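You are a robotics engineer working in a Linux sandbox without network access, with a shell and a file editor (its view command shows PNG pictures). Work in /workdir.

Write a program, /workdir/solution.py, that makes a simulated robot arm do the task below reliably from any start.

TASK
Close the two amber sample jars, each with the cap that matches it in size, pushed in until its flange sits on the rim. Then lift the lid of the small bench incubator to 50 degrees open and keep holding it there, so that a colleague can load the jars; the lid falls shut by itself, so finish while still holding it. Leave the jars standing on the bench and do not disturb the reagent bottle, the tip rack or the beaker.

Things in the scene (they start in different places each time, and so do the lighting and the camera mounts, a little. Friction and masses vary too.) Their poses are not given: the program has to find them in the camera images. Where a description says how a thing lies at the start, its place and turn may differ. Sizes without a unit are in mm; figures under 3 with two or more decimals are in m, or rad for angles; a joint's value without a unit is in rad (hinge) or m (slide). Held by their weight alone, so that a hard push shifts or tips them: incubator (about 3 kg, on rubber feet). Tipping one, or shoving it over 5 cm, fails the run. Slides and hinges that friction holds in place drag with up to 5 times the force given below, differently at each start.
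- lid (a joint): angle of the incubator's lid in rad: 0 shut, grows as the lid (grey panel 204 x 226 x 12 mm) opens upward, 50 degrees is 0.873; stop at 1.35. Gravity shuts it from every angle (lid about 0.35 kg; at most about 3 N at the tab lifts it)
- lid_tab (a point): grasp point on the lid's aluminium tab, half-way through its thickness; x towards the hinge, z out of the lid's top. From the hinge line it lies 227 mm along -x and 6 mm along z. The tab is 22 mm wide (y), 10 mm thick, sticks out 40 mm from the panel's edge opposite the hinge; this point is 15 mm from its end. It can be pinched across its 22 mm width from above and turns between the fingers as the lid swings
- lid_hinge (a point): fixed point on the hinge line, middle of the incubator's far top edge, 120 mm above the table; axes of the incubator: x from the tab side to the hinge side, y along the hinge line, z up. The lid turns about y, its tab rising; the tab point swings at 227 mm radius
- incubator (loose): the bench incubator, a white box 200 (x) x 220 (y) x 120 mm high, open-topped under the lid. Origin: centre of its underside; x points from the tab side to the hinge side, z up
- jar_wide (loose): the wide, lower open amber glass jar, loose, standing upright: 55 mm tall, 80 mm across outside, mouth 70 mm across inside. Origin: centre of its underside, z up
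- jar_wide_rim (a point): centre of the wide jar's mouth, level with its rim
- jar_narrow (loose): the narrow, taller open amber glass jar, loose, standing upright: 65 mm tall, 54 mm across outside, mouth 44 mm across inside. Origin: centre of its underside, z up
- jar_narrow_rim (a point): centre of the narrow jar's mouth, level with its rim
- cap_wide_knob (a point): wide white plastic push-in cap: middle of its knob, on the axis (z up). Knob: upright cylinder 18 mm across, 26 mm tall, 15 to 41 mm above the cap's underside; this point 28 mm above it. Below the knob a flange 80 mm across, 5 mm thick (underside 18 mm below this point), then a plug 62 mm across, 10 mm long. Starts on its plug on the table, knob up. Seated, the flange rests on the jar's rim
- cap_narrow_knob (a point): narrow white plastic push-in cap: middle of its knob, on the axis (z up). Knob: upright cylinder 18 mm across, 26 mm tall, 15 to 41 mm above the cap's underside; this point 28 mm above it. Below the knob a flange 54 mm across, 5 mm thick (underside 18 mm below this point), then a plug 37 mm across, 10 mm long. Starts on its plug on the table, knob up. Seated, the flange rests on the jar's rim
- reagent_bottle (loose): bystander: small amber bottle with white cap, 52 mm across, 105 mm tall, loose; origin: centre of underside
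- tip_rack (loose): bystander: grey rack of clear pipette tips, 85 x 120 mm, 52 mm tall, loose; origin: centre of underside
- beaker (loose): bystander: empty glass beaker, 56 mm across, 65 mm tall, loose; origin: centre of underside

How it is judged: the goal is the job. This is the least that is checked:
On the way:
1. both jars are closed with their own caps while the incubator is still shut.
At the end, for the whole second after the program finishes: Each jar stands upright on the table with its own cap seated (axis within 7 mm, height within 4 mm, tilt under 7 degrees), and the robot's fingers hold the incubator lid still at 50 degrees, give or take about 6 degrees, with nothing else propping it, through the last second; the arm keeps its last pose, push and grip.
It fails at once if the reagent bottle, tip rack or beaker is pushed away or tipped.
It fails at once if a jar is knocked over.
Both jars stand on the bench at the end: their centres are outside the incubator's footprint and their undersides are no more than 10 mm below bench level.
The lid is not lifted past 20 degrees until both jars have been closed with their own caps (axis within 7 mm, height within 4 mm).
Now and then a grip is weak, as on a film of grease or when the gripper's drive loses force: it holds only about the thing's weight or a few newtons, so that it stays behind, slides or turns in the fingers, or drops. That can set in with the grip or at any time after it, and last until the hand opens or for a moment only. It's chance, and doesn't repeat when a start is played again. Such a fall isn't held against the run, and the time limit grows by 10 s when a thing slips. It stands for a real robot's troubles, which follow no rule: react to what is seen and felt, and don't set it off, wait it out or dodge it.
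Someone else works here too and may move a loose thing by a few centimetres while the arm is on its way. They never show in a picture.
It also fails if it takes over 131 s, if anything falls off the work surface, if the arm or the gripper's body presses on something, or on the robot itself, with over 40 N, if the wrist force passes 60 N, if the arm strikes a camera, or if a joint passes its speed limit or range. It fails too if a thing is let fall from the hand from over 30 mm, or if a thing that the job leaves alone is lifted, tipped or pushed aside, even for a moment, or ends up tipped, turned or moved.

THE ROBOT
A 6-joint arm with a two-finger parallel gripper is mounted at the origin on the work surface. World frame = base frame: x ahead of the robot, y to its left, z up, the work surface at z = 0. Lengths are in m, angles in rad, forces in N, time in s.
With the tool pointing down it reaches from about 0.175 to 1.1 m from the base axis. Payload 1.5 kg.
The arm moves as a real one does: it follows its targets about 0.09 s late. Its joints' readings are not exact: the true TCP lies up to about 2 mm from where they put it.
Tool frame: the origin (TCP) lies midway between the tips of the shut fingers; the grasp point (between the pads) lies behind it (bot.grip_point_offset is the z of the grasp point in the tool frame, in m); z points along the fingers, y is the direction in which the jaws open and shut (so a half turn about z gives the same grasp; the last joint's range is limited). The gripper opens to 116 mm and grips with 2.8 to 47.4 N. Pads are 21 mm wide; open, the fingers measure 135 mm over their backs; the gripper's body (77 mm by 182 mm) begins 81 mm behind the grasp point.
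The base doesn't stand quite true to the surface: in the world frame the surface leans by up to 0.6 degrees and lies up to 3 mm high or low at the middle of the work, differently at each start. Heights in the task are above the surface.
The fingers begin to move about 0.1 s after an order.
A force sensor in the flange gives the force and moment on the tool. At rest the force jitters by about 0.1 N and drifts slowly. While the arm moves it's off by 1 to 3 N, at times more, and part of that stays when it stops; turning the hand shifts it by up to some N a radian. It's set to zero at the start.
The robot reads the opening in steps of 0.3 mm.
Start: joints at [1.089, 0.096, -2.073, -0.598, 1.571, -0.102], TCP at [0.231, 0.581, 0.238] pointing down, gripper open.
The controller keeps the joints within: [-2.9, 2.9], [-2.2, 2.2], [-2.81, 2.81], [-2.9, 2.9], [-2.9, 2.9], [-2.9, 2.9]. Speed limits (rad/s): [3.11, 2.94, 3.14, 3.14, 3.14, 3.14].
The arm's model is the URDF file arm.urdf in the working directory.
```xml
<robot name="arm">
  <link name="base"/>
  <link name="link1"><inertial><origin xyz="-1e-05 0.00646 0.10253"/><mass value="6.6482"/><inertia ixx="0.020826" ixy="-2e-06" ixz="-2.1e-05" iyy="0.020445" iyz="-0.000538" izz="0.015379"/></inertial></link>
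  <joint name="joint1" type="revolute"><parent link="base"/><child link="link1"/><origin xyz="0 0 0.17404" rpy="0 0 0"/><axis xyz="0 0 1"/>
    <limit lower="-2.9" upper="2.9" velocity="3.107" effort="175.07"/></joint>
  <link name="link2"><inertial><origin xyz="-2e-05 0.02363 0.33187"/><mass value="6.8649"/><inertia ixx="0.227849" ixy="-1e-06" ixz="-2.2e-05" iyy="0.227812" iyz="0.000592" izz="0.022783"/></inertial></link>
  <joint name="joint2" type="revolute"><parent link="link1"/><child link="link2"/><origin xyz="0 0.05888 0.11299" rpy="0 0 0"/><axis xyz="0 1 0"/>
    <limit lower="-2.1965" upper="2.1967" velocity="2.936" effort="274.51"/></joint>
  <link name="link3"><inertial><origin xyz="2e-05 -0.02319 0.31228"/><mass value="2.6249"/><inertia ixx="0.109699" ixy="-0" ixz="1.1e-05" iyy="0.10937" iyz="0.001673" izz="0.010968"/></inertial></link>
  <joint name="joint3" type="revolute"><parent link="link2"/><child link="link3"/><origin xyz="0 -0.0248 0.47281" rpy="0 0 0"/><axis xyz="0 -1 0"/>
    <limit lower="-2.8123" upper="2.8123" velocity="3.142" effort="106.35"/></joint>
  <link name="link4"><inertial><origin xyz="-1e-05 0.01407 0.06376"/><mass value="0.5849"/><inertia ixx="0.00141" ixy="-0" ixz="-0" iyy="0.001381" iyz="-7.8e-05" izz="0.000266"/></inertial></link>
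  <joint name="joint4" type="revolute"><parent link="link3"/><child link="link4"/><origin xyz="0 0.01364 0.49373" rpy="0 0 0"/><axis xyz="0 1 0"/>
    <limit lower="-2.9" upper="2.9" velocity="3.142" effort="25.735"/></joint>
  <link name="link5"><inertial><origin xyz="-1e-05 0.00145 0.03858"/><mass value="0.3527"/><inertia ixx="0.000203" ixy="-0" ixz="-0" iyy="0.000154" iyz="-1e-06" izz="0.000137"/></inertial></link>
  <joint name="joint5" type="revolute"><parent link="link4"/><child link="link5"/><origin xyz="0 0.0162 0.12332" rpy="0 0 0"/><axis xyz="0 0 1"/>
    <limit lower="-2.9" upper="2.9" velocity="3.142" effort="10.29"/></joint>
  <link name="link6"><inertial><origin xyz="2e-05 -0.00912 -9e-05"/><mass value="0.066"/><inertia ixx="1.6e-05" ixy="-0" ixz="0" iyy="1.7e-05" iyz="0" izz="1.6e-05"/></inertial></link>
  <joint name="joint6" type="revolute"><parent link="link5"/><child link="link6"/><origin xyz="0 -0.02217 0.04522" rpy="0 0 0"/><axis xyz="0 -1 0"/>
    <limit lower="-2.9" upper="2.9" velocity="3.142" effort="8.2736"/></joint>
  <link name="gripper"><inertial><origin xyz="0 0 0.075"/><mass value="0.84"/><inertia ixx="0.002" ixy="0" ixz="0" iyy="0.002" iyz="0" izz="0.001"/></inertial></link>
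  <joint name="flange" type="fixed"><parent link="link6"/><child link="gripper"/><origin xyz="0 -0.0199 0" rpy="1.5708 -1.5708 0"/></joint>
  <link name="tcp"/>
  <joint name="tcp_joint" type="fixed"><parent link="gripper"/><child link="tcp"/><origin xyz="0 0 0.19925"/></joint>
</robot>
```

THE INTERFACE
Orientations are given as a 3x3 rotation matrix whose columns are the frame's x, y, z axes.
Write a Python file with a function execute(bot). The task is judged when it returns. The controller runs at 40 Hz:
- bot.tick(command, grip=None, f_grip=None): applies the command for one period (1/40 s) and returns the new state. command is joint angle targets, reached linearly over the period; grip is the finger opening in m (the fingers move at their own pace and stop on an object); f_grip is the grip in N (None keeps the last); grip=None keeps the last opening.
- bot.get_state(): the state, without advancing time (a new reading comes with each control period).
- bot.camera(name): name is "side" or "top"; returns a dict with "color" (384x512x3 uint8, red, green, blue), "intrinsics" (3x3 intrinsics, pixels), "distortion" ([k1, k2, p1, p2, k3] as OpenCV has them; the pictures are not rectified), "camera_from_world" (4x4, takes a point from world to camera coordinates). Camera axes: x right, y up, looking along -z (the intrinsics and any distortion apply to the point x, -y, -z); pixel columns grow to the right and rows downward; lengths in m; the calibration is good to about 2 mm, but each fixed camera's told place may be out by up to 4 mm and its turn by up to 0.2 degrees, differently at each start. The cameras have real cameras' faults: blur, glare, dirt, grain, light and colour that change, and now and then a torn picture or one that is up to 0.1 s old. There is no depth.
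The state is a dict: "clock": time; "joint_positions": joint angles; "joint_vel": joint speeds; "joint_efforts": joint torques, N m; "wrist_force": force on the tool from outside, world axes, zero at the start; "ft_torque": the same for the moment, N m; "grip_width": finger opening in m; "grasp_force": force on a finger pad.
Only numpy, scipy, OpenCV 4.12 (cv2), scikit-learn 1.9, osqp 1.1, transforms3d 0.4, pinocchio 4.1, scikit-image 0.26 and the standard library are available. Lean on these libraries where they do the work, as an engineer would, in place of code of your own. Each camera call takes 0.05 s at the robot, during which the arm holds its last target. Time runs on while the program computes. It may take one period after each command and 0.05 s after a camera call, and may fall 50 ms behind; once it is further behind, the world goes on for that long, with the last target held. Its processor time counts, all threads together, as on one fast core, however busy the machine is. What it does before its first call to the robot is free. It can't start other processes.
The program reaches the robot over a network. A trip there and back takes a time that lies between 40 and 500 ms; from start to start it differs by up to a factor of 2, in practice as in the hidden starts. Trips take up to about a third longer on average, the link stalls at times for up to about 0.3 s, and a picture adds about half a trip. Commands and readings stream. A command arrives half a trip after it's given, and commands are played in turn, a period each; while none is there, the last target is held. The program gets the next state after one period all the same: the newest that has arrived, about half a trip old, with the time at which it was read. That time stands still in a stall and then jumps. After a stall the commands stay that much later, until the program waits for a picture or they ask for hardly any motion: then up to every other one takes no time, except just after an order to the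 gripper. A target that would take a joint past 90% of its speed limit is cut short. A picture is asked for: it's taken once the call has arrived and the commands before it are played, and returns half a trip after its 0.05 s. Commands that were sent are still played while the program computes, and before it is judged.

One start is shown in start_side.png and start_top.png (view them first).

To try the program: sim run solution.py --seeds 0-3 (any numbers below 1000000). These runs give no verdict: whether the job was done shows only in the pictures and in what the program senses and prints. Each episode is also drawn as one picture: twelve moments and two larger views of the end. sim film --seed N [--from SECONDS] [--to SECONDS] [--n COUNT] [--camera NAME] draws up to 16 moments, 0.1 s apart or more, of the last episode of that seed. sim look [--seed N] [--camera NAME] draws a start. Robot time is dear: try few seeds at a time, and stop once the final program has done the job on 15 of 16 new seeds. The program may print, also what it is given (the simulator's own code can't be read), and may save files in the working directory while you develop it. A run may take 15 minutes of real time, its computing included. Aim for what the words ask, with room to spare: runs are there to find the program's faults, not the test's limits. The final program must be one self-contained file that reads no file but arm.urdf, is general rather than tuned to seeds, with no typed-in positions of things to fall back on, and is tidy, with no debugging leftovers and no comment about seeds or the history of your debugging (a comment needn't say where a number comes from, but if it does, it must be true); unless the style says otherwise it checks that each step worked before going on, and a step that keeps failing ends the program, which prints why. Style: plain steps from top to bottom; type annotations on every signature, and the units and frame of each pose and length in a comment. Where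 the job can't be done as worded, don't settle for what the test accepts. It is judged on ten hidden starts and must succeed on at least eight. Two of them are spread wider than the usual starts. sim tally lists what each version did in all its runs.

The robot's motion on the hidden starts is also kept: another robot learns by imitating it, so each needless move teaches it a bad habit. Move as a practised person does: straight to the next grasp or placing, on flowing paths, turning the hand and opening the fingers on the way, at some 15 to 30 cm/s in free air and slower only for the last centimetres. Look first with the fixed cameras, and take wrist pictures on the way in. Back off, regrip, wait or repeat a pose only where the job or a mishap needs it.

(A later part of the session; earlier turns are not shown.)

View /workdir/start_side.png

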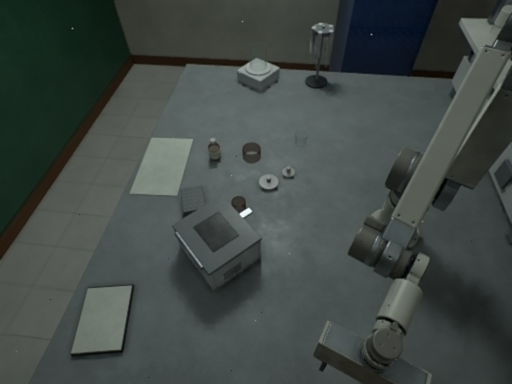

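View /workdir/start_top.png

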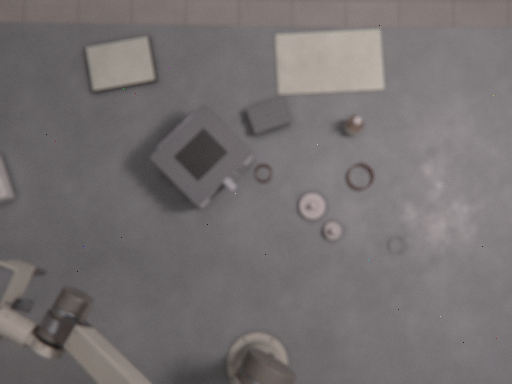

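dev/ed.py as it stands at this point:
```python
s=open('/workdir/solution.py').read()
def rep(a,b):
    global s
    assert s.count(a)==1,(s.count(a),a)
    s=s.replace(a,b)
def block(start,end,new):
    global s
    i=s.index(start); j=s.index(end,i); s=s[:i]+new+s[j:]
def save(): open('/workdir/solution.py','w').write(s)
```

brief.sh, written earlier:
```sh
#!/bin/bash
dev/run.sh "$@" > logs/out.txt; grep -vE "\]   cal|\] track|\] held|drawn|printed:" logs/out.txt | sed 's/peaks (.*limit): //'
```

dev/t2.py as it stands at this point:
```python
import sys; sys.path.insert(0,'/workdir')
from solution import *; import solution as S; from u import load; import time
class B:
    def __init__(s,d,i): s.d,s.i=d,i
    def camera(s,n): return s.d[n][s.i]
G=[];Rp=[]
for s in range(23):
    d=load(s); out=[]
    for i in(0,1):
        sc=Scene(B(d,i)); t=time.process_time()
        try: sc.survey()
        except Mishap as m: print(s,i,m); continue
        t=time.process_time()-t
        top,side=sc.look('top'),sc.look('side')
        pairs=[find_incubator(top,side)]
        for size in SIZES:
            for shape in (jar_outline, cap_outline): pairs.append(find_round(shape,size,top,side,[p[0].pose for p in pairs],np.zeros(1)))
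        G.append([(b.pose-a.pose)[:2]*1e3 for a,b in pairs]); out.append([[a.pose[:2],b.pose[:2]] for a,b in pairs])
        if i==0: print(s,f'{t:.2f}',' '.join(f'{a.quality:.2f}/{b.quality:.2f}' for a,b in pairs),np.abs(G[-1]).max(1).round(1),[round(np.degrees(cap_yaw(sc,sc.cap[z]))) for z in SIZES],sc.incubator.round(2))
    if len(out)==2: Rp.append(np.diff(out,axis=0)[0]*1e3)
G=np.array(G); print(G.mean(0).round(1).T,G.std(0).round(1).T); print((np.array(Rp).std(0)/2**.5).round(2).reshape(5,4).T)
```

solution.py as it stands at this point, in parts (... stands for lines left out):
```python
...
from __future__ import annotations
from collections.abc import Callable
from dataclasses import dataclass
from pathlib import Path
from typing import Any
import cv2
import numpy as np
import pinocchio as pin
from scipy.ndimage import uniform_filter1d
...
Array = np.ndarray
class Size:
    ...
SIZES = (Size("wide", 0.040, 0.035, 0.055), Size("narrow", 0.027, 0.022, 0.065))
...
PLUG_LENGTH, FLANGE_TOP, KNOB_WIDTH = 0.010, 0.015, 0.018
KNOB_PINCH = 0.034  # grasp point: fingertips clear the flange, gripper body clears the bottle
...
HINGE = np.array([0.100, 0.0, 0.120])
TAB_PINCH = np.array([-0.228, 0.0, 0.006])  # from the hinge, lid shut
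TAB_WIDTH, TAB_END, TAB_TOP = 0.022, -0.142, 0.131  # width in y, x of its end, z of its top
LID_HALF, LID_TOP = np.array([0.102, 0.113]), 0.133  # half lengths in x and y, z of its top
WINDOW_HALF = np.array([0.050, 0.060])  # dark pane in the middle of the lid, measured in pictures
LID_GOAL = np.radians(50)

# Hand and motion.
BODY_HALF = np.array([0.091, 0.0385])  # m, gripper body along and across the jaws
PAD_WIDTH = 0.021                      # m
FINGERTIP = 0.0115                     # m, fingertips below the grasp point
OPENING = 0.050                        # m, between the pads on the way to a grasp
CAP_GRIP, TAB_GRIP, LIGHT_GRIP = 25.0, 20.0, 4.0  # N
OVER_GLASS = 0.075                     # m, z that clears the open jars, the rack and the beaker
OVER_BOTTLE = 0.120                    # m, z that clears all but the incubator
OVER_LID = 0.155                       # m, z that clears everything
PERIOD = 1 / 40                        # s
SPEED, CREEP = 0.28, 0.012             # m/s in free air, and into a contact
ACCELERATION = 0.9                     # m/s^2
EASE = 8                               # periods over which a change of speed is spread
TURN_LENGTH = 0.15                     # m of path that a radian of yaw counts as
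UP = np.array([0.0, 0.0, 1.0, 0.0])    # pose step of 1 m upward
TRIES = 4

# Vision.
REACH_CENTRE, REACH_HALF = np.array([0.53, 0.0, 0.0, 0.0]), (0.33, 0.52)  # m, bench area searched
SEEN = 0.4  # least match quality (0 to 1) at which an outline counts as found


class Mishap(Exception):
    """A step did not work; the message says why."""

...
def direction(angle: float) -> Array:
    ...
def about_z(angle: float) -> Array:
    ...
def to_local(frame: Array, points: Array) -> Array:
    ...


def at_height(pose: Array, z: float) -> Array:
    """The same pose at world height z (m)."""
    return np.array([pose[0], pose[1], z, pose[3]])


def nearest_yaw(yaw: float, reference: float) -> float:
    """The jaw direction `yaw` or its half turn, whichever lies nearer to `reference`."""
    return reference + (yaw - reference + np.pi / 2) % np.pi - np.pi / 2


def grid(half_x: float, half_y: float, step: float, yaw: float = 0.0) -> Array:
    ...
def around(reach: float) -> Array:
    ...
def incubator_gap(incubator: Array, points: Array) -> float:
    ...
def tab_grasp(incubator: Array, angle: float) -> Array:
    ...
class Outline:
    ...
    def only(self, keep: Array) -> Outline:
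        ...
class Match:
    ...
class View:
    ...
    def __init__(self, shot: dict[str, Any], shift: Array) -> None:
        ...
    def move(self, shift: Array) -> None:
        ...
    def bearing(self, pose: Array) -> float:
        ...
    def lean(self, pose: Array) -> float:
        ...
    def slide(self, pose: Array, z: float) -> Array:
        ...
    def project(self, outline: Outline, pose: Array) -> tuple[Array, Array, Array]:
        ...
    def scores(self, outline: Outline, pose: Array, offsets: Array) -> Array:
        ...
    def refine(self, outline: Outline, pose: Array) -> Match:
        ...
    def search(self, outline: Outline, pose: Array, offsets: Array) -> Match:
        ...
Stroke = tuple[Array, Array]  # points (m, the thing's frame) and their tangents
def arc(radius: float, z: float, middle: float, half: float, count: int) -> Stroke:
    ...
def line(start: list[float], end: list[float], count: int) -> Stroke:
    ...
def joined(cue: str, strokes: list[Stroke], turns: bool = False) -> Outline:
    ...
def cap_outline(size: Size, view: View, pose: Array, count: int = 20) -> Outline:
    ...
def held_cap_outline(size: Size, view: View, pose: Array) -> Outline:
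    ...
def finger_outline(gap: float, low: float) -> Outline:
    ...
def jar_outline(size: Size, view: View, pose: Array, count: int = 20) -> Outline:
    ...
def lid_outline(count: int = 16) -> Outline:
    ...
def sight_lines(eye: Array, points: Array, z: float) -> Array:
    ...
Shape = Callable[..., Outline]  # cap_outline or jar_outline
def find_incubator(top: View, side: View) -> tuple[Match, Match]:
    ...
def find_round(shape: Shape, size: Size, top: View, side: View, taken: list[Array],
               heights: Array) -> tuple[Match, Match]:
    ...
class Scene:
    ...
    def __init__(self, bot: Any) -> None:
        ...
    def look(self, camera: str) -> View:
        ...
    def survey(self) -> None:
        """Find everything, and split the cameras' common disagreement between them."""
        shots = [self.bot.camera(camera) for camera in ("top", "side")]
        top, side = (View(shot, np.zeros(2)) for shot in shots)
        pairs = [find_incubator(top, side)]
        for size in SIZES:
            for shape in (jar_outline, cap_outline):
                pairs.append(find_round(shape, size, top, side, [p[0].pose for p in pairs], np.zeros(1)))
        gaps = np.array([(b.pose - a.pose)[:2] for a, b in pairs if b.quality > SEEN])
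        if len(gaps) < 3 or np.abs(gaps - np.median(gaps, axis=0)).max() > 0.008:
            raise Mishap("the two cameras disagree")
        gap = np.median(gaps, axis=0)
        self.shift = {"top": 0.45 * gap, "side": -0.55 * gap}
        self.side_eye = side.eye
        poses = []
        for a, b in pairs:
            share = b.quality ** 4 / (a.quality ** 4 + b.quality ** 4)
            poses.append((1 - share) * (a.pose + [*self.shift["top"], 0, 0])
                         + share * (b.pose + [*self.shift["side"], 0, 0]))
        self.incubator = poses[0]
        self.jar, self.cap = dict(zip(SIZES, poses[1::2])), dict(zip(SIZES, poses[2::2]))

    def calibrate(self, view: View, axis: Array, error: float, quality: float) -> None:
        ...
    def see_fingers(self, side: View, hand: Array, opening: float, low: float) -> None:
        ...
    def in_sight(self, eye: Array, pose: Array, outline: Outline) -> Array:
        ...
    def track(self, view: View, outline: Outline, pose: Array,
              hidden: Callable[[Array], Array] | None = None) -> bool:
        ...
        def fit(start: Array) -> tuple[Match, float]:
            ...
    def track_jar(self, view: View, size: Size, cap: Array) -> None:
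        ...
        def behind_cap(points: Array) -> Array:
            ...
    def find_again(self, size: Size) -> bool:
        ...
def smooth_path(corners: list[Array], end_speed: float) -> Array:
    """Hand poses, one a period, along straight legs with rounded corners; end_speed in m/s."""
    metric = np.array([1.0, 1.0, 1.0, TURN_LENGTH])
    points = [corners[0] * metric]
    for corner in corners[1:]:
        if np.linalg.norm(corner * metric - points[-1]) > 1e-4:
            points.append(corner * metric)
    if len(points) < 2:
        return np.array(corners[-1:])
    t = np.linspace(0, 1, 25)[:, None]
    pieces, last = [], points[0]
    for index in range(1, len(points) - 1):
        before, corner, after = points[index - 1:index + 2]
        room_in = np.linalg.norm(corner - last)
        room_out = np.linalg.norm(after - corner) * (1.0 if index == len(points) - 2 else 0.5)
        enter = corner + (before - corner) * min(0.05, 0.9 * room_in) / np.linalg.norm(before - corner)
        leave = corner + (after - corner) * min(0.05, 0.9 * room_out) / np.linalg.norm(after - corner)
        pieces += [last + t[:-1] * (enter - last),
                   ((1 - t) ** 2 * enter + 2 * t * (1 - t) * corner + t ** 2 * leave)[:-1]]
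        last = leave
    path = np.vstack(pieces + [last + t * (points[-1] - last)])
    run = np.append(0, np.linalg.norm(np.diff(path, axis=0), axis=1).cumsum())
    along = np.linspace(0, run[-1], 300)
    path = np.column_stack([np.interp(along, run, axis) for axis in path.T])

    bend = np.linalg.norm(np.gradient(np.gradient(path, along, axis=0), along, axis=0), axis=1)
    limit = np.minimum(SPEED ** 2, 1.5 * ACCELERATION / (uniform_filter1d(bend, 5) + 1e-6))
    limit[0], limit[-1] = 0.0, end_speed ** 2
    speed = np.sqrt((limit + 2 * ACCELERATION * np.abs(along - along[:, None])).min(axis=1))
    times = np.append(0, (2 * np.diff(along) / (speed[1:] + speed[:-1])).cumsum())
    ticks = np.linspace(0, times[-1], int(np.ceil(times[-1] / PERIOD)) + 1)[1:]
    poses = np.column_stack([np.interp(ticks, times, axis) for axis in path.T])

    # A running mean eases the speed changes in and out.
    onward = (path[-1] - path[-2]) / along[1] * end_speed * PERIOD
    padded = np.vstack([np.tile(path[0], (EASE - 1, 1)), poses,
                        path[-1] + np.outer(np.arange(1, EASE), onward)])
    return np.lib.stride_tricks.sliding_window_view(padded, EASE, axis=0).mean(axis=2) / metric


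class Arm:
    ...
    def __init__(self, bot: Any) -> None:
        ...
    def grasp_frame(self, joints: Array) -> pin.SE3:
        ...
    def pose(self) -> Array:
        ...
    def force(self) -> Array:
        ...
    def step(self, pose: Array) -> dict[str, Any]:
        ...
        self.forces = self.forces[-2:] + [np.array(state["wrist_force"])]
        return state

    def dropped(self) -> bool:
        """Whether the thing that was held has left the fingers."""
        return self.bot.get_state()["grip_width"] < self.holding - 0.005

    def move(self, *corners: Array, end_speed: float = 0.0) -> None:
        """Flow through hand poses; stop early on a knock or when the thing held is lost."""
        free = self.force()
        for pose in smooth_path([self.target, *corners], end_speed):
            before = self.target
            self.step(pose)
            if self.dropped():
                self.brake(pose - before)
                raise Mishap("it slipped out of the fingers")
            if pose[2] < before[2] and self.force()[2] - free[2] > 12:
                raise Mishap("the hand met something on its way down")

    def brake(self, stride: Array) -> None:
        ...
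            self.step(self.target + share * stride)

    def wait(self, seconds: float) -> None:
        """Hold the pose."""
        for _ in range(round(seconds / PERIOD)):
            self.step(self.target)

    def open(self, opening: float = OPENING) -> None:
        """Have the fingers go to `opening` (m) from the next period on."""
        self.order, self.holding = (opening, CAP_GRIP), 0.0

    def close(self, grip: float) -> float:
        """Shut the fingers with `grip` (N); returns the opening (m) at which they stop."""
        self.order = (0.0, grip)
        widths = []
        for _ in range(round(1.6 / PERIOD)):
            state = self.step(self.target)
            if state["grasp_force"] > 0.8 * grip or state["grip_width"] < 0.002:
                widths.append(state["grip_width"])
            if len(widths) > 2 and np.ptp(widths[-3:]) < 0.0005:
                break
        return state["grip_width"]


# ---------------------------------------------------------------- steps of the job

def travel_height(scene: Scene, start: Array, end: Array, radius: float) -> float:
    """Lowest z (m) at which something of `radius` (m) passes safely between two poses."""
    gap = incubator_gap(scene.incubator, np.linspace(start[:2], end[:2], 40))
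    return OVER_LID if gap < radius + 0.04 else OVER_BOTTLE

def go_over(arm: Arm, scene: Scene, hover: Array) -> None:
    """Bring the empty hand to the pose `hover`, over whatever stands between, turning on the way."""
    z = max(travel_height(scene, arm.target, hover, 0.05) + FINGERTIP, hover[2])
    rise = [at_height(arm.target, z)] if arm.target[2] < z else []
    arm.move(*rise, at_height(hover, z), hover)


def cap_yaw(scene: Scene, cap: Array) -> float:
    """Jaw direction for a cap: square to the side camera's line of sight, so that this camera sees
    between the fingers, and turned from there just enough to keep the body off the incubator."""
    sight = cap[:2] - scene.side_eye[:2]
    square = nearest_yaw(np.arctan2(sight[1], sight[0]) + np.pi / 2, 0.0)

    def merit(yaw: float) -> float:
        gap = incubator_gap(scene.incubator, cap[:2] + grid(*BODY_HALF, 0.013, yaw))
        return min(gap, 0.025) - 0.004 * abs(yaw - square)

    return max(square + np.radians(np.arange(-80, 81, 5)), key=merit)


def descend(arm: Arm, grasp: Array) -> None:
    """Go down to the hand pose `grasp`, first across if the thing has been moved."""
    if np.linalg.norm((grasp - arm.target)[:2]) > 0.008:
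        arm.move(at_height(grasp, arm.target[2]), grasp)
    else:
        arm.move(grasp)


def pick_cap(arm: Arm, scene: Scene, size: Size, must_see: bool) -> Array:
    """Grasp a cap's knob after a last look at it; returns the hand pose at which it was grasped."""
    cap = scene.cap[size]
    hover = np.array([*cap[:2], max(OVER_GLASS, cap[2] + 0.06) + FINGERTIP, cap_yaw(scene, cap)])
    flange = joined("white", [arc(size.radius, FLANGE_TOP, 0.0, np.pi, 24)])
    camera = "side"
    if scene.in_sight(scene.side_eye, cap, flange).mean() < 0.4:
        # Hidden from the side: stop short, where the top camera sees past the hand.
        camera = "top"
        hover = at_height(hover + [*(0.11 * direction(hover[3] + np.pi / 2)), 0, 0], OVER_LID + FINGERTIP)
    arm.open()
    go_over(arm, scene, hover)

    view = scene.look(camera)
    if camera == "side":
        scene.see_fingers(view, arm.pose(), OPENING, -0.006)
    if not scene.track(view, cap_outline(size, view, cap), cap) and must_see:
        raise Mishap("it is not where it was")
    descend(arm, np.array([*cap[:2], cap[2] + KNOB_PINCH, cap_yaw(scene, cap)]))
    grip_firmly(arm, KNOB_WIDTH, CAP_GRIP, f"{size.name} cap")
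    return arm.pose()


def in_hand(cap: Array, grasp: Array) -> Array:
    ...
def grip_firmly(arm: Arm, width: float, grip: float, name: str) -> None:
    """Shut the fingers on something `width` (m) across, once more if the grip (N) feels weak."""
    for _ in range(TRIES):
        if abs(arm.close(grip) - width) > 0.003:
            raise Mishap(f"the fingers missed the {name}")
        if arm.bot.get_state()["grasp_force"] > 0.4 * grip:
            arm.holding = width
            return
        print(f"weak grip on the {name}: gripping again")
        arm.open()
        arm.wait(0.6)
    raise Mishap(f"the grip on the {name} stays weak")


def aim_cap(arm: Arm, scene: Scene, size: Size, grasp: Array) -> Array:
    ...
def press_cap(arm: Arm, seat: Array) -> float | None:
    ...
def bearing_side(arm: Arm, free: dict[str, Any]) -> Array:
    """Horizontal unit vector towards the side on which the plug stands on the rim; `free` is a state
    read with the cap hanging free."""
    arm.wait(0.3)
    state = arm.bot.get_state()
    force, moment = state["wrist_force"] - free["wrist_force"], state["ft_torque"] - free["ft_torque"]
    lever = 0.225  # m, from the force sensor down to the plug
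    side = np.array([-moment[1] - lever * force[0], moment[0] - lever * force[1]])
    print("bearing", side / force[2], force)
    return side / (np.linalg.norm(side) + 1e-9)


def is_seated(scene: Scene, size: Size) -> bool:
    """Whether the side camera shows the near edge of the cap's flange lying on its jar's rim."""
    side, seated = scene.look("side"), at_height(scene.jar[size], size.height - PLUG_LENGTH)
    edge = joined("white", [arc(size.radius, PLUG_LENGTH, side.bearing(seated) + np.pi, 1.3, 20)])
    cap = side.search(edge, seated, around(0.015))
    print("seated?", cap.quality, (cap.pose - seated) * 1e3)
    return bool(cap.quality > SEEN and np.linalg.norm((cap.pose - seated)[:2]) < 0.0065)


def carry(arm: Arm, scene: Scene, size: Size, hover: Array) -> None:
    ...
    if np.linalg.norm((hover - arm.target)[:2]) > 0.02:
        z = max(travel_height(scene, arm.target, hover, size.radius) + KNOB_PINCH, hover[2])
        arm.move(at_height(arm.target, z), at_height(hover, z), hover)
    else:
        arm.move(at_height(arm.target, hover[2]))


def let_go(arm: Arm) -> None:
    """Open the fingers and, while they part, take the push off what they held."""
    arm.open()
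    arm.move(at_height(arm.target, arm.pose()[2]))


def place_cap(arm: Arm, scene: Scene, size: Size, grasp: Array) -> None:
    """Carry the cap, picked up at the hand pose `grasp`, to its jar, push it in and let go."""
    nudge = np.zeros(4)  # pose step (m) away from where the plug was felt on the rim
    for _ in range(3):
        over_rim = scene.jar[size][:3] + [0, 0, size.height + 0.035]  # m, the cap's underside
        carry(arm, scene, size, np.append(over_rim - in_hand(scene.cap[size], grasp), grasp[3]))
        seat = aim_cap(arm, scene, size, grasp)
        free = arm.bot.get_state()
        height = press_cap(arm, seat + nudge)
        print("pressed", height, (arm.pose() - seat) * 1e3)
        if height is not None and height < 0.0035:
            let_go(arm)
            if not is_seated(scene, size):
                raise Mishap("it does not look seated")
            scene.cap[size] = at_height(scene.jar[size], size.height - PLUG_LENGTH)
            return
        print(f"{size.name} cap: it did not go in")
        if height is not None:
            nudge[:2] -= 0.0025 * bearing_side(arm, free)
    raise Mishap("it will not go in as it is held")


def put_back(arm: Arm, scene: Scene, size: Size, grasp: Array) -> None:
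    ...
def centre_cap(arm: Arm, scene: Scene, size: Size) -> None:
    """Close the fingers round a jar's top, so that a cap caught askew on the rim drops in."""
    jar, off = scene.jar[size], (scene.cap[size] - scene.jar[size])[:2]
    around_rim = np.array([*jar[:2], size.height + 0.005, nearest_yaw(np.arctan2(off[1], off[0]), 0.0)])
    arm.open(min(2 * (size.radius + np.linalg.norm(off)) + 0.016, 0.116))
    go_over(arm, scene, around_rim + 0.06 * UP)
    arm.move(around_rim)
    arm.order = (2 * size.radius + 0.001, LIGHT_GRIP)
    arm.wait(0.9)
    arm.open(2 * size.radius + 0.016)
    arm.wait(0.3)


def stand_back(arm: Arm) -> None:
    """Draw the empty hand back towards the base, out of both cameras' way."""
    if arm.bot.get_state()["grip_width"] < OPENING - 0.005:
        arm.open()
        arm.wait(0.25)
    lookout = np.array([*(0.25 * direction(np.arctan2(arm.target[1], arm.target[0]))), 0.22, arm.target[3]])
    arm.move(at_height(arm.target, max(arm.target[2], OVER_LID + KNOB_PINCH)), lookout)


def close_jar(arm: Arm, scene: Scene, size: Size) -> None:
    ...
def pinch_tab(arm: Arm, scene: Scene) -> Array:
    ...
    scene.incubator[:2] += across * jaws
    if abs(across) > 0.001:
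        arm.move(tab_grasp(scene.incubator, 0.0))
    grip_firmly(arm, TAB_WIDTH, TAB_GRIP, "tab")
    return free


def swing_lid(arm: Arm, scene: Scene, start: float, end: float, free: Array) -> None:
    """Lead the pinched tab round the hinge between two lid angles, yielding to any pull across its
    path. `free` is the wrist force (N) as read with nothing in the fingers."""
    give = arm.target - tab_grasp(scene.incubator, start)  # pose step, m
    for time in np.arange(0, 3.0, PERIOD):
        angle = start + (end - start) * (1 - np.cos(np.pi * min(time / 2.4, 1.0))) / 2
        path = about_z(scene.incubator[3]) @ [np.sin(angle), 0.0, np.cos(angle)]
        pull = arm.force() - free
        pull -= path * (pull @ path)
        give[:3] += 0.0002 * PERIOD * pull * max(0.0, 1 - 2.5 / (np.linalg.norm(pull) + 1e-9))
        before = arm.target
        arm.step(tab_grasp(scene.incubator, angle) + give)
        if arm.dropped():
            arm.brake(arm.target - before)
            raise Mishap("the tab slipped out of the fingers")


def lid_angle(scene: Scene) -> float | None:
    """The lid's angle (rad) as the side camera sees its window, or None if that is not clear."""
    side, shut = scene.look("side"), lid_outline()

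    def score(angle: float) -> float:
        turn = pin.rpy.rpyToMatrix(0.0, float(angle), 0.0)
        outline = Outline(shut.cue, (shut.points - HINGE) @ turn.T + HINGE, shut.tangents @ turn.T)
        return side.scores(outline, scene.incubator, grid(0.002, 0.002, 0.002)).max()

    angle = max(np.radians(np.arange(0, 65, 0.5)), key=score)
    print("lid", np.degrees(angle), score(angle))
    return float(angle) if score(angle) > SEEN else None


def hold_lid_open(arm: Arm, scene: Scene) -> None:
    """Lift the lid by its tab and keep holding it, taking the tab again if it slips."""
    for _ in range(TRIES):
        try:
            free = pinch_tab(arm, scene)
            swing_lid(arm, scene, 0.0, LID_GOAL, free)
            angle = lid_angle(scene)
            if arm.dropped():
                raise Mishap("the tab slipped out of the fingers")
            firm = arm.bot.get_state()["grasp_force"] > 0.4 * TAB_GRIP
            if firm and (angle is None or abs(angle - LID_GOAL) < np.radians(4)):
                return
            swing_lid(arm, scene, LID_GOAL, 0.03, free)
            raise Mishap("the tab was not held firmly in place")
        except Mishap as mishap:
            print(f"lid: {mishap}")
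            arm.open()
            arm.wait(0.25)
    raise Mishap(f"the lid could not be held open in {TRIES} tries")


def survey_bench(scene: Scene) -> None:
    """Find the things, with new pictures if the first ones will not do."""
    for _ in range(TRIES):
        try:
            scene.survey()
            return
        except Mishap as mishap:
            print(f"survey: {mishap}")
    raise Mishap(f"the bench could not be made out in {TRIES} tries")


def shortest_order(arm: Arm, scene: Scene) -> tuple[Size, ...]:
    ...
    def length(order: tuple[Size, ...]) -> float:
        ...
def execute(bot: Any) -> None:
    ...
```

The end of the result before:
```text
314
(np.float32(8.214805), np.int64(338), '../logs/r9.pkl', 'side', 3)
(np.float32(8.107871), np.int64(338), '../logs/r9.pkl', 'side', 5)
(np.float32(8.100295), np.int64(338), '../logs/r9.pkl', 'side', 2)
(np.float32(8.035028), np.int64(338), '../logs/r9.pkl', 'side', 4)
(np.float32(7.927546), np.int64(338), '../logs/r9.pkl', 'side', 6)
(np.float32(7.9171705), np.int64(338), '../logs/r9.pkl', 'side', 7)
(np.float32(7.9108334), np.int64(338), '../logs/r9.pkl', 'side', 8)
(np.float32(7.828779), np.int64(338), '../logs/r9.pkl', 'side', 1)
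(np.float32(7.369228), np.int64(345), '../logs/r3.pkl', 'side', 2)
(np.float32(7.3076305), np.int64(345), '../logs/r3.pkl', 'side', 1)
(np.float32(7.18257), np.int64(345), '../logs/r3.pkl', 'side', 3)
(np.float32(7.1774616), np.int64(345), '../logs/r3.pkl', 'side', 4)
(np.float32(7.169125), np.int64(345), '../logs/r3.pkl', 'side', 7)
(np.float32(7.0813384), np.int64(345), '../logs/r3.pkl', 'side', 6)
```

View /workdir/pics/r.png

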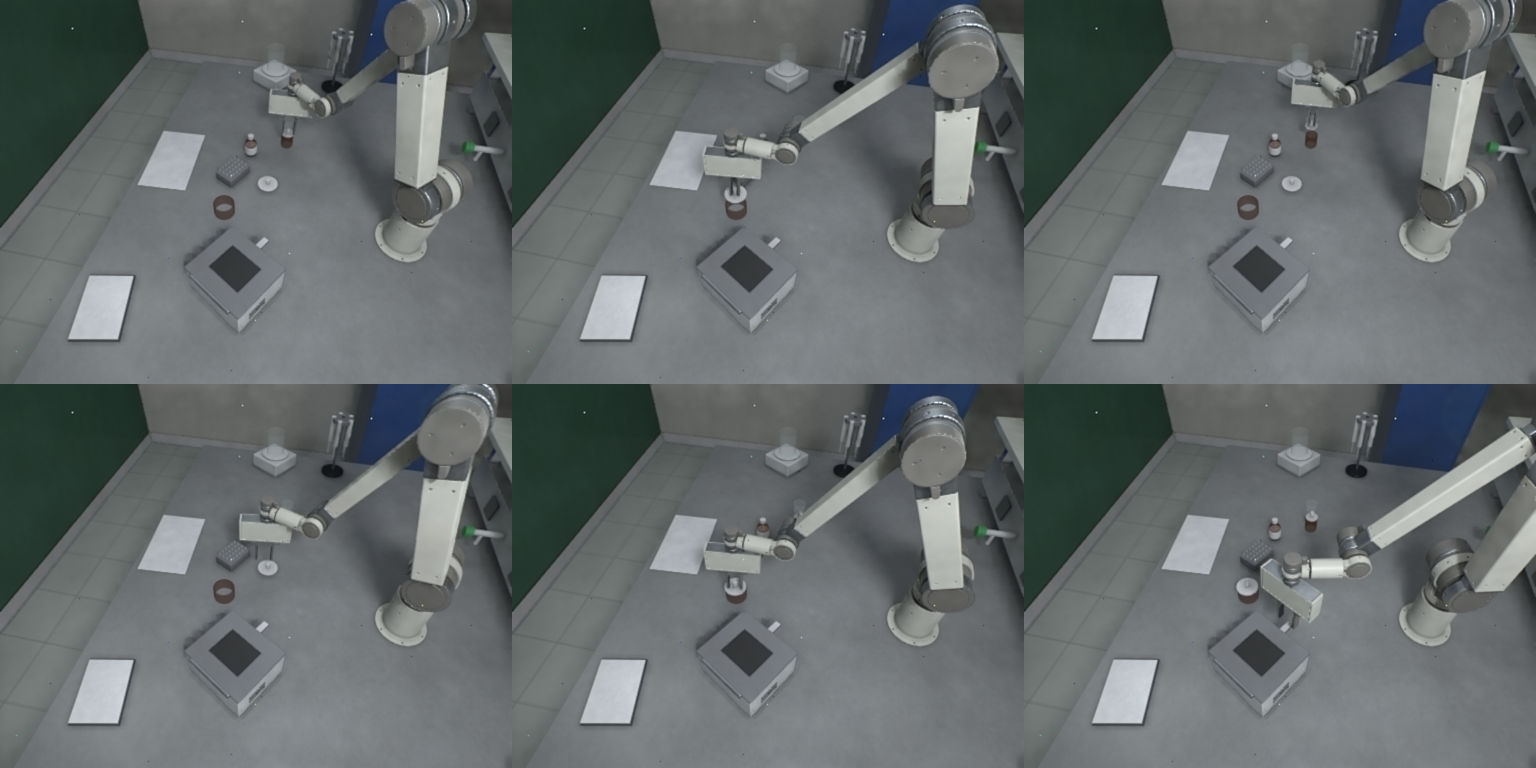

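```bash
cd /workdir/dev; cat > tear.py <<'E'
import pickle,glob,numpy as np,cv2
sets=[]
for f in glob.glob('../logs/r*.pkl'):
    L,P=pickle.load(open(f,'rb'))
    sets.append((f,'side',[p[2]['color'] for p in P if p[0]=='side']))
for f in glob.glob('../data/s*.pkl'):
    d=pickle.load(open(f,'rb'))
    for n in d: sets.append((f,n,[c['color'] for c in d[n]]))
out=[]
def G(im): return cv2.Sobel(cv2.GaussianBlur(np.log(im.mean(2)+8).astype('f'),(0,0),1.5),-1,1,0)[:,5:170]
for f,n,ims in sets:
    gs=[G(i) for i in ims]
    for k in range(1,len(ims)):
        a,b=gs[k-1].reshape(12,32,-1),gs[k].reshape(12,32,-1)
        c=(a*b).sum((1,2))/np.sqrt((a*a).sum((1,2))*(b*b).sum((1,2))); w=np.sqrt((a*a).mean((1,2))); c[w<.03]=1
        out.append((c.min(),c.argmin(),f,n,k,ims[k-1],ims[k]))
out.sort(key=lambda o:o[0]); print(len(out))
for o in out[:10]: print(o[:5])
cv2.imwrite('../pics/r.png',np.vstack([np.hstack([o[i] for o in out[:4]]) for i in(5,6)])[...,::-1])
E
python tear.py
```

View /workdir/pics/r.png

```text
221
(np.float32(0.17185636), np.int64(0), '../data/s6.pkl', 'top', 1)
(np.float32(0.4182302), np.int64(0), '../data/s8.pkl', 'top', 1)
(np.float32(0.6598789), np.int64(0), '../data/s9.pkl', 'top', 1)
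(np.float32(0.72747815), np.int64(11), '../logs/r17.pkl', 'side', 7)
(np.float32(0.7309111), np.int64(11), '../logs/r17.pkl', 'side', 3)
(np.float32(0.74909866), np.int64(11), '../data/s17.pkl', 'side', 1)
(np.float32(0.7560924), np.int64(7), '../logs/r18.pkl', 'side', 10)
(np.float32(0.7561455), np.int64(11), '../logs/r17.pkl', 'side', 1)
(np.float32(0.7754507), np.int64(5), '../logs/r18.pkl', 'side', 7)
(np.float32(0.78953904), np.int64(11), '../logs/r17.pkl', 'side', 6)
```

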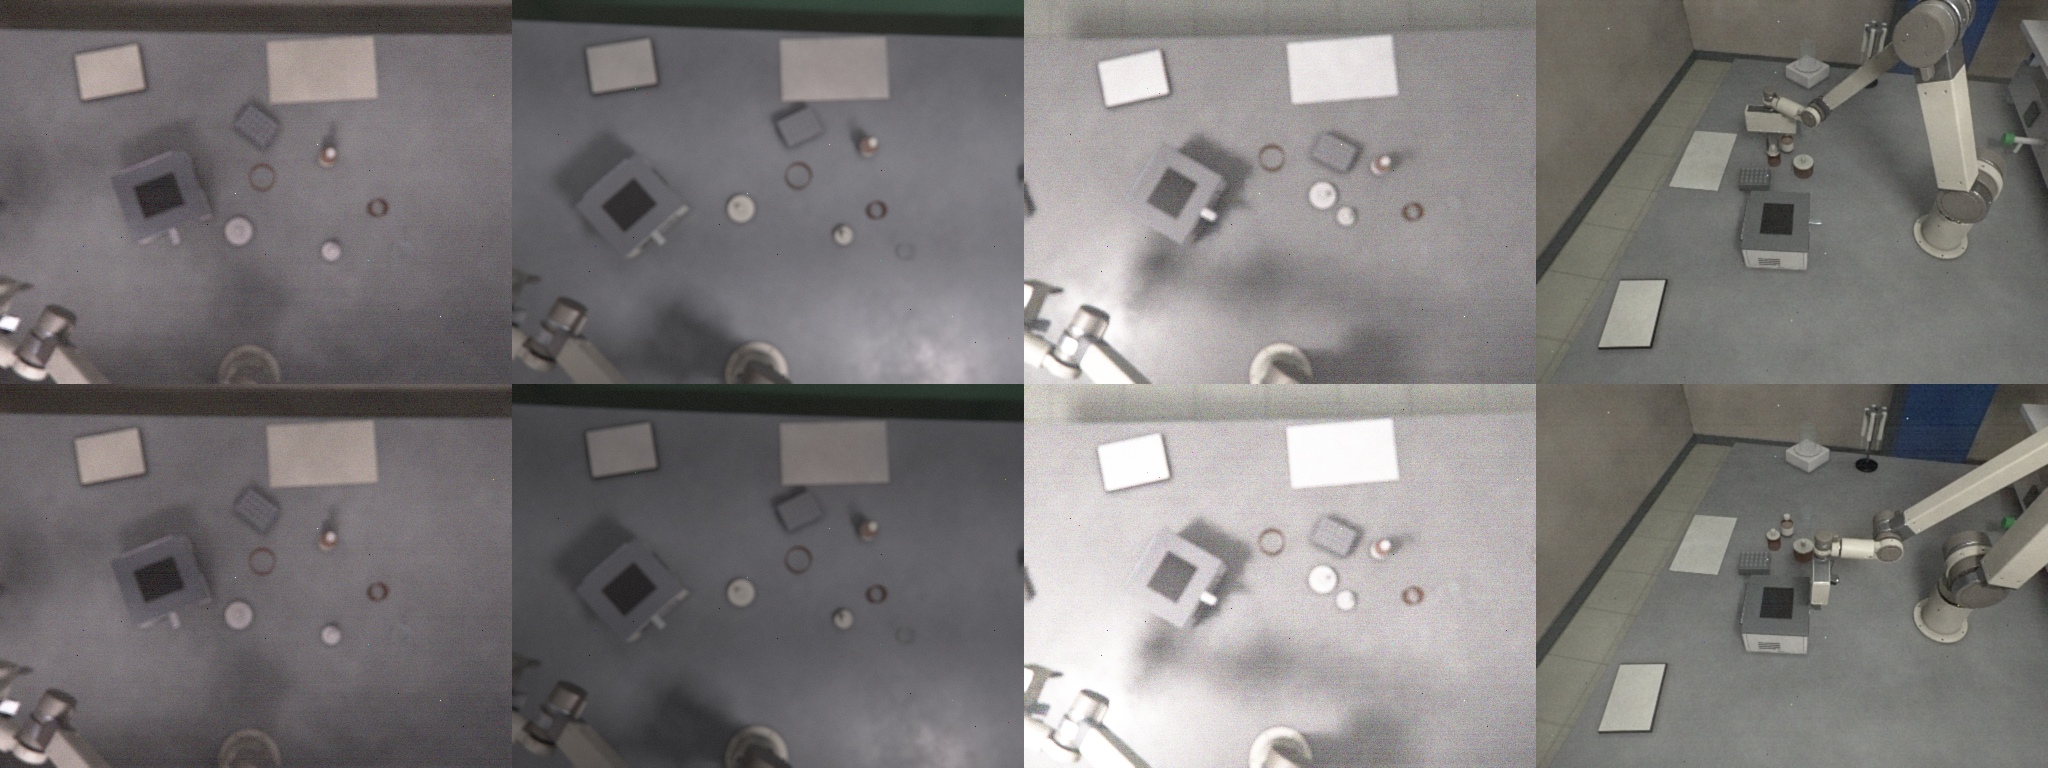

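```bash
cd /workdir/dev; python - <<'E'
from ed import *
rep('OPENING = 0.050                        # m, between the pads on the way to a grasp','CAP_OPENING, TAB_OPENING = 0.042, 0.052  # m, between the pads on the way to a grasp')
rep('OVER_LID = 0.155','OVER_LID = 0.160')
rep('np.array([0.53, 0.0, 0.0, 0.0]), (0.33, 0.52)','np.array([0.54, 0.0, 0.0, 0.0]), (0.36, 0.58)')
rep('min(0.05, 0.9 * room_in)','min(0.04, 0.9 * room_in)'); rep('min(0.05, 0.9 * room_out)','min(0.04, 0.9 * room_out)')
block('def nearest_yaw','def grid','''def reachable_yaw(yaw: float, *places: Array) -> float:
    """The jaw direction `yaw` or its half turn, whichever the last joint reaches at all the poses."""
    most = min(np.arctan2(place[1], place[0]) for place in places) + 1.0
    return float(most - (most - yaw) % np.pi)


''')
rep('np.abs(gaps - np.median(gaps, axis=0)).max() > 0.008','np.abs(gaps - np.median(gaps, axis=0)).max() > 0.01')
rep('''            if pose[2] < before[2] and self.force()[2] - free[2] > 12:
''','''            if pose[2] < before[2] and self.force()[2] - free[2] > 12:
                self.move(at_height(pose, max(pose[2], self.pose()[2])) + 0.01 * UP)
''')
rep('''    def move(self, *corners''','''    def weak(self, grip: float) -> bool:
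        """Whether the pads press with clearly less than the ordered `grip` (N)."""
        return self.bot.get_state()["grasp_force"] < 0.8 * grip

    def move(self, *corners''')
rep('def open(self, opening: float = OPENING)','def open(self, opening: float)')
block('        widths = []\n','# ---------------------------------------------------------------- steps','''        before = self.bot.get_state()["grasp_force"]
        readings: dict[float, tuple[float, float]] = {}  # opening and pad force, by time of reading
        for _ in range(round(1.6 / PERIOD)):
            state = self.step(self.target)
            if state["grasp_force"] > before + 1 or state["grip_width"] < 0.002:
                readings[state["clock"]] = (state["grip_width"], state["grasp_force"])
            latest = list(readings.values())[-3:]
            if len(latest) == 3 and (np.ptp(latest, axis=0) < [0.0005, 1.0]).all():
                break
        return state["grip_width"]


''')
block('def cap_yaw','def descend','''def cap_yaw(scene: Scene, size: Size) -> float:
    """Jaw direction for a cap: square to the side camera's line of sight, so that this camera sees
    between the fingers, unless the incubator or the last joint's range is in the way."""
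    cap = scene.cap[size]
    sight = np.arctan2(cap[1] - scene.side_eye[1], cap[0] - scene.side_eye[0])

    def merit(yaw: float) -> float:
        gap = incubator_gap(scene.incubator, cap[:2] + grid(*BODY_HALF, 0.013, yaw))
        return min(gap, 0.025) - 0.004 * abs(np.cos(yaw - sight)) - 0.0005 * abs(yaw)

    return max((reachable_yaw(sight + turn, cap, scene.jar[size]) for turn in np.radians(np.arange(0, 180, 5))),
               key=merit)


''')
rep('+ FINGERTIP, cap_yaw(scene, cap)])','+ FINGERTIP, cap_yaw(scene, size)])')
rep('''        hover = at_height(hover + [*(0.11 * direction(hover[3] + np.pi / 2)), 0, 0], OVER_LID + FINGERTIP)
    arm.open()
''','''        aside = direction(hover[3] + np.pi / 2)
        hover[:3] = [*(cap[:2] + 0.11 * np.sign(aside[1]) * aside), OVER_LID + FINGERTIP]
    arm.open(CAP_OPENING)
''')
rep('arm.pose(), OPENING, -0.006','arm.pose(), CAP_OPENING, -0.006')
rep('cap[2] + KNOB_PINCH, cap_yaw(scene, cap)]))','cap[2] + KNOB_PINCH, cap_yaw(scene, size)]))')
rep('''        if arm.bot.get_state()["grasp_force"] > 0.4 * grip:''','''        if not arm.weak(grip):''')
rep('''        arm.open()
        arm.wait(0.6)''','''        arm.open(width + 0.01)
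        arm.wait(0.8)''')
block('def is_seated','def carry','''def looks_unseated(scene: Scene, size: Size) -> bool:
    """Whether the side camera shows that the near edge of the cap's flange is not on its jar's rim."""
    side, seated = scene.look("side"), at_height(scene.jar[size], size.height - PLUG_LENGTH)
    edge = joined("white", [arc(size.radius, PLUG_LENGTH, side.bearing(seated) + np.pi, 1.3, 20)])
    if not scene.in_sight(side.eye, seated, edge).all():
        return False
    cap = side.search(edge, seated, around(0.015))
    print("seated?", cap.quality, (cap.pose - seated) * 1e3)
    return bool(cap.quality < 0.2 or (cap.quality > SEEN and np.linalg.norm((cap.pose - seated)[:2]) > 0.0065))


''')
rep('if not is_seated(scene, size):','if looks_unseated(scene, size):')
block('def let_go','def place_cap','''def let_go(arm: Arm) -> None:
    """Take the push off the cap, so that the fingers cannot drag it, and open them."""
    start, eased = arm.target, at_height(arm.target, arm.pose()[2] + 0.002)
    for share in np.linspace(0, 1, 8)[1:]:
        arm.step(start + share * (eased - start))
    arm.open(CAP_OPENING)
    arm.wait(0.175)


''')
rep('nearest_yaw(np.arctan2(off[1], off[0]), 0.0)','reachable_yaw(np.arctan2(off[1], off[0]), jar)')
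rep('''    if arm.bot.get_state()["grip_width"] < OPENING - 0.005:
        arm.open()
        arm.wait(0.25)
''','''    state = arm.bot.get_state()
    if state["grasp_force"] > 1 or state["grip_width"] < KNOB_WIDTH:
        arm.open(max(CAP_OPENING, state["grip_width"] + 0.01))
        arm.wait(0.2)
''')
rep('''    arm.open()
    go_over(arm, scene, at_height(tab''','''    arm.open(TAB_OPENING)
    go_over(arm, scene, at_height(tab''')
block('def swing_lid','def lid_angle','''def swing_lid(arm: Arm, scene: Scene, start: float, end: float, free: Array) -> float:
    """Lead the pinched tab round the hinge between two lid angles (rad), yielding to any pull across
    its path; returns the angle reached, which falls short if the grip weakens on the way up.
    `free` is the wrist force (N) as read with nothing in the fingers."""
    give = arm.target - tab_grasp(scene.incubator, start)  # pose step, m
    duration = 2.4 * np.sqrt(abs(end - start) / LID_GOAL) + PERIOD
    for time in np.arange(0, duration + 0.4, PERIOD):
        angle = start + (end - start) * (1 - np.cos(np.pi * min(time / duration, 1.0))) / 2
        path = about_z(scene.incubator[3]) @ [np.sin(angle), 0.0, np.cos(angle)]
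        pull = arm.force() - free
        pull -= path * (pull @ path)
        give[:3] += 0.0002 * PERIOD * pull * max(0.0, 1 - 2.5 / (np.linalg.norm(pull) + 1e-9))
        before = arm.target
        arm.step(tab_grasp(scene.incubator, angle) + give)
        if arm.dropped():
            arm.brake(arm.target - before)
            raise Mishap("the tab slipped out of the fingers")
        if end > start and arm.weak(TAB_GRIP):
            stride = arm.target - before
            arm.brake(stride)
            return float(angle + np.linalg.norm(arm.target - before - stride) / abs(TAB_PINCH[0]))
    return end


''')
rep('score(angle) > SEEN else','score(angle) > 0.33 else')
block('def hold_lid_open','def survey_bench','''def holds_lid(arm: Arm, scene: Scene) -> bool:
    """Whether the lid is seen at its goal, as far as it can be seen, and is felt firmly in the fingers."""
    angle = lid_angle(scene)
    return (angle is None or abs(angle - LID_GOAL) < np.radians(4)) and not (arm.dropped() or arm.weak(TAB_GRIP))


def hold_lid_open(arm: Arm, scene: Scene) -> None:
    """Lift the lid by its tab and keep holding it; lower it and take the tab anew if the grip gives."""
    for _ in range(TRIES):
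        try:
            free = pinch_tab(arm, scene)
            angle = swing_lid(arm, scene, 0.0, LID_GOAL, free)
            if angle == LID_GOAL and holds_lid(arm, scene):
                return
            print("lid: the tab is not held firmly")
            swing_lid(arm, scene, angle, min(angle, 0.04), free)
        except Mishap as mishap:
            print(f"lid: {mishap}")
        arm.open(TAB_OPENING)
        arm.wait(0.25)
    raise Mishap(f"the lid could not be held open in {TRIES} tries")


''')
save()
E
grep -n "OPENING\b" ../solution.py | grep -v _OPENING; sed -i 's/cap_yaw(sc,sc.cap\[z\])/cap_yaw(sc,z)/' t2.py; python t2.py | cut -c1-150; cd ..; dev/brief.sh 20-27
```

```text
0 0.68 0.77/0.86 0.57/0.90 0.81/0.91 0.62/0.89 0.84/0.85 [2.7 1.2 1.4 1.  0.5] [3, 3] [0.56 0.3  0.   0.38]
1 1.09 0.77/0.86 0.61/0.88 0.86/0.90 0.57/0.67 0.85/0.88 [1.2 0.5 0.8 0.2 0. ] [7, 10] [0.59 0.26 0.   0.4 ]
2 0.49 0.66/0.89 0.50/0.92 0.84/0.95 0.50/0.92 0.79/0.92 [3.2 0.6 0.7 1.5 2.6] [5, 1] [0.52 0.34 0.   0.56]
3 0.28 0.84/0.91 0.57/0.89 0.83/0.88 0.60/0.84 0.81/0.76 [0.7 1.2 0.1 1.7 0. ] [10, 12] [0.55 0.22 0.   0.33]
4 0.62 0.75/0.77 0.57/0.83 0.88/0.88 0.63/0.82 0.83/0.77 [1.3 2.  0.3 0.1 1.5] [8, 2] [0.52 0.31 0.   0.42]
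5 0.33 0.71/0.85 0.60/0.90 0.89/0.92 0.58/0.87 0.81/0.92 [2.6 0.1 0.7 1.  0.4] [4, 15] [0.52 0.34 0.   0.63]
6 0.55 0.55/0.88 0.49/0.90 0.78/0.91 0.45/0.87 0.74/0.83 [0.4 0.8 0.1 1.4 0.1] [3, -1] [0.53 0.26 0.   0.38]
7 0.34 0.79/0.89 0.59/0.82 0.84/0.93 0.59/0.59 0.84/0.81 [1.  0.8 0.  2.3 0.9] [7, 7] [0.54 0.35 0.   0.31]
8 0.28 0.76/0.87 0.65/0.90 0.85/0.92 0.60/0.88 0.73/0.78 [1.8 0.1 0.5 0.7 1.6] [7, 0] [0.49 0.37 0.   0.76]
9 0.32 0.68/0.85 0.42/0.93 0.82/0.91 0.36/0.88 0.73/0.89 [2.4 2.4 0.3 2.5 1. ] [8, 4] [0.55 0.3  0.   1.03]
10 0.33 0.78/0.85 0.57/0.88 0.87/0.88 0.57/0.65 0.79/0.83 [0.6 1.1 0.1 3.3 0.3] [8, 2] [0.59 0.17 0.   0.2 ]
11 0.73 0.76/0.72 0.62/0.88 0.80/0.43 0.52/0.84 0.55/0.74 [0.6 1.5 0.8 1.5 0.1] [-12, 10] [ 0.54  0.14  0.   -0.21]
12 0.35 0.74/0.79 0.58/0.89 0.85/0.87 0.65/0.91 0.81/0.65 [5.1 0.4 0.1 0.7 1.7] [2, 7] [0.48 0.41 0.   0.54]
13 0.25 0.53/0.89 0.39/0.92 0.82/0.94 0.55/0.91 0.71/0.87 [1.7 0.1 0.1 1.1 0.3] [8, 3] [0.52 0.32 0.   0.35]
14 0.61 0.76/0.87 0.62/0.87 0.88/0.91 0.59/0.77 0.86/0.82 [1.6 0.7 0.4 0.2 0.1] [0, 11] [0.63 0.21 0.   0.83]
15 0.59 0.78/0.80 0.63/0.88 0.90/0.93 0.63/0.85 0.86/0.82 [2.3 1.3 0.  1.  1. ] [5, 6] [ 0.64  0.26  0.   -0.21]
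16 0.29 0.64/0.80 0.45/0.91 0.84/0.89 0.51/0.72 0.78/0.69 [3.3 1.1 0.4 0.  2.2] [6, -2] [0.59 0.16 0.   0.66]
17 0.32 0.75/0.76 0.61/0.82 0.85/0.88 0.62/0.77 0.71/0.77 [0.4 0.1 0.7 0.2 0.1] [3, 5] [0.55 0.12 0.   0.12]
18 0.30 0.81/0.88 0.63/0.82 0.88/0.92 0.62/0.73 0.81/0.82 [1.4 0.4 0.3 0.4 1.7] [12, 3] [ 0.6   0.25  0.   -0.18]
19 0.26 0.67/0.83 0.60/0.54 0.88/0.91 0.60/0.87 0.82/0.79 [1.3 2.  0.1 0.3 0.8] [5, 4] [ 0.6   0.21  0.   -0.24]
20 0.65 0.71/0.84 0.55/0.91 0.88/0.92 0.55/0.89 0.81/0.75 [3.2 0.8 0.8 0.1 0.6] [4, 3] [0.56 0.2  0.   0.46]
21 0.23 0.75/0.79 0.65/0.87 0.83/0.83 0.60/0.85 0.82/0.75 [2.  0.  1.7 0.6 0.6] [-4, 1] [0.6  0.23 0.   0.49]
22 0.39 0.76/0.88 0.59/0.71 0.89/0.93 0.63/0.84 0.83/0.84 [1.2 0.5 1.  0.7 0.2] [5, 8] [0.57 0.25 0.   0.78]
[[-0.4 -0.1  0.2 -0.3  0.4]
 [ 0.2 -0.2 -0.  -0.4 -0. ]] [[1.  0.7 0.4 0.7 0.6]
 [2.1 0.8 0.6 1.1 1. ]]
[[0.21 0.13 0.12 0.27 0.17]
 [0.15 0.15 0.11 0.45 0.22]
 [0.1  0.1  0.08 0.11 0.08]
 [0.06 0.09 0.08 0.09 0.08]]
seed 20: ran (29.27 s, 0.38 s of it while the program computed)
  {'wrist_N': 18.11, 'joint_speed': 0.37}; upsets: ['cap_wide was moved 26 mm at 3.7 s']
    [10.7 #352] pressed 0.0004 [ 0.382 -0.244  0.437  0.068]
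    [11.5 #366] seated? 0.6506 [ 3.821 -1.355  0.     0.   ]
    [19.2 #642] pressed 0.0012 [ 1.05  -0.081  1.241  0.492]
    [20.0 #656] seated? 0.7829 [ 3.721 -2.445  0.     0.   ]
    [24.2 #807] tab -0.0001 3.7442 -0.0001
    [27.8 #933] lid 51.0 0.5937494
    [27.8 #933] done: both jars are closed and the lid is held open
seed 21: ran (28.75 s, 0.38 s of it while the program computed)
  {'wrist_N': 16.2, 'joint_speed': 0.41}
    [10.5 #351] pressed 0.0007 [ 0.299 -0.41   0.673 -0.059]
    [11.3 #365] seated? 0.7122 [ 2.697 -1.874  0.     0.   ]
    [19.4 #660] pressed -0.003 [ 0.348 -0.096 -2.96   0.129]
    [20.1 #674] seated? 0.8218 [1.626 1.581 0.    0.   ]
    [23.9 #809] tab 0.0001 1.4573 0.0009
    [27.4 #934] lid 50.0 0.57206196
    [27.4 #934] done: both jars are closed and the lid is held open
seed 22: ran (31.01 s, 0.39 s of it while the program computed)
  {'wrist_N': 17.03, 'joint_speed': 0.4}
    [11.7 #368] pressed -0.0001 [ 0.462 -0.53  -0.15  -0.212]
    [12.6 #382] seated? 0.7977 [ 1.1  -0.53  0.    0.  ]
    [21.2 #684] pressed -0.002 [ 0.382  0.    -2.002  0.027]
    [22.1 #698] seated? 0.8796 [0.351 1.15  0.    0.   ]
    [25.8 #824] tab -0.0001 6.5779 0.0003
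    [29.6 #953] lid 51.0 0.8066325
    [29.6 #953] done: both jars are closed and the lid is held open
seed 23: ran (31.93 s, 0.33 s of it while the program computed)
  {'wrist_N': 18.64, 'joint_speed': 0.41}; upsets: ['cap_wide was moved 27 mm at 4.0 s']
    [12.0 #383] pressed -0.0005 [ 0.201 -0.521 -0.538 -0.456]
    [12.9 #397] seated? 0.6104 [ 0.236 -0.004  0.     0.   ]
    [20.9 #669] pressed -0.0006 [ 0.615 -0.201 -0.589  0.034]
    [21.8 #683] seated? 0.6153 [0.98  0.396 0.    0.   ]
    [26.5 #847] tab -0.0001 5.2015 0.001
    [30.4 #977] lid 50.0 0.6430923
    [30.4 #977] done: both jars are closed and the lid is held open
seed 24: ran (31.09 s, 0.44 s of it while the program computed)
  {'wrist_N': 21.53, 'joint_speed': 0.37}; upsets: ['cap_wide was moved 35 mm at 3.7 s']
    [11.4 #361] pressed -0.0001 [ 0.947 -0.489 -0.062 -0.15 ]
    [12.2 #375] seated? 0.9067 [ 1.527 -1.705  0.     0.   ]
    [20.4 #659] pressed 0.0008 [ 0.401 -0.184  0.753 -0.001]
    [21.1 #673] seated? 0.8565 [ 1.566 -2.093  0.     0.   ]
    [25.6 #828] tab 0.0006 7.8817 0.0015
    [29.6 #967] lid 49.5 0.7011722
    [29.6 #967] done: both jars are closed and the lid is held open
seed 25: ran (28.26 s, 0.25 s of it while the program computed)
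  {'wrist_N': 14.51, 'joint_speed': 0.41}
    [10.6 #362] pressed 0.0001 [ 0.205 -0.582  0.058  0.032]
    [11.3 #376] seated? 0.6573 [-0.687 -3.337  0.     0.   ]
    [18.3 #626] pressed -0.0008 [ 0.536 -0.155 -0.784  0.134]
    [19.0 #640] seated? 0.5155 [0.68  0.408 0.    0.   ]
    [23.1 #791] tab 0.0001 3.8551 0.0013
    [26.9 #926] lid 51.0 0.64511913
    [26.9 #926] done: both jars are closed and the lid is held open
seed 26: ran (29.31 s, 0.43 s of it while the program computed)
  {'wrist_N': 17.7, 'joint_speed': 0.37}
    [10.6 #340] pressed 0.0001 [-0.009 -0.663  0.131 -0.938]
    [11.3 #354] seated? 0.6486 [0.581 0.358 0.    0.   ]
    [18.8 #618] pressed -0.0009 [ 0.401 -0.14  -0.889  0.031]
    [19.6 #632] seated? 0.8898 [ 0.03  -0.092  0.     0.   ]
    [24.0 #789] tab 0.0013 7.5373 0.0019
    [27.9 #927] lid 50.5 0.6042227
    [27.9 #927] done: both jars are closed and the lid is held open
seed 27: ran (31.35 s, 0.58 s of it while the program computed)
  {'wrist_N': 22.34, 'joint_speed': 0.32}; upsets: ['cap_wide was moved 32 mm at 4.2 s']
    [11.8 #364] pressed 0.0005 [ 0.982 -0.056  0.474  0.116]
    [12.8 #378] seated? 0.7752 [ 2.714 -1.974  0.     0.   ]
    [21.2 #666] pressed 0.0022 [0.784 0.166 2.228 0.211]
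    [22.1 #680] seated? 0.616 [ 2.337 -0.59   0.     0.   ]
    [26.0 #812] tab -0.0001 0.5812 -0.0008
    [29.9 #942] lid 50.0 0.7226604
    [29.9 #942] done: both jars are closed and the lid is held open
8 run
```

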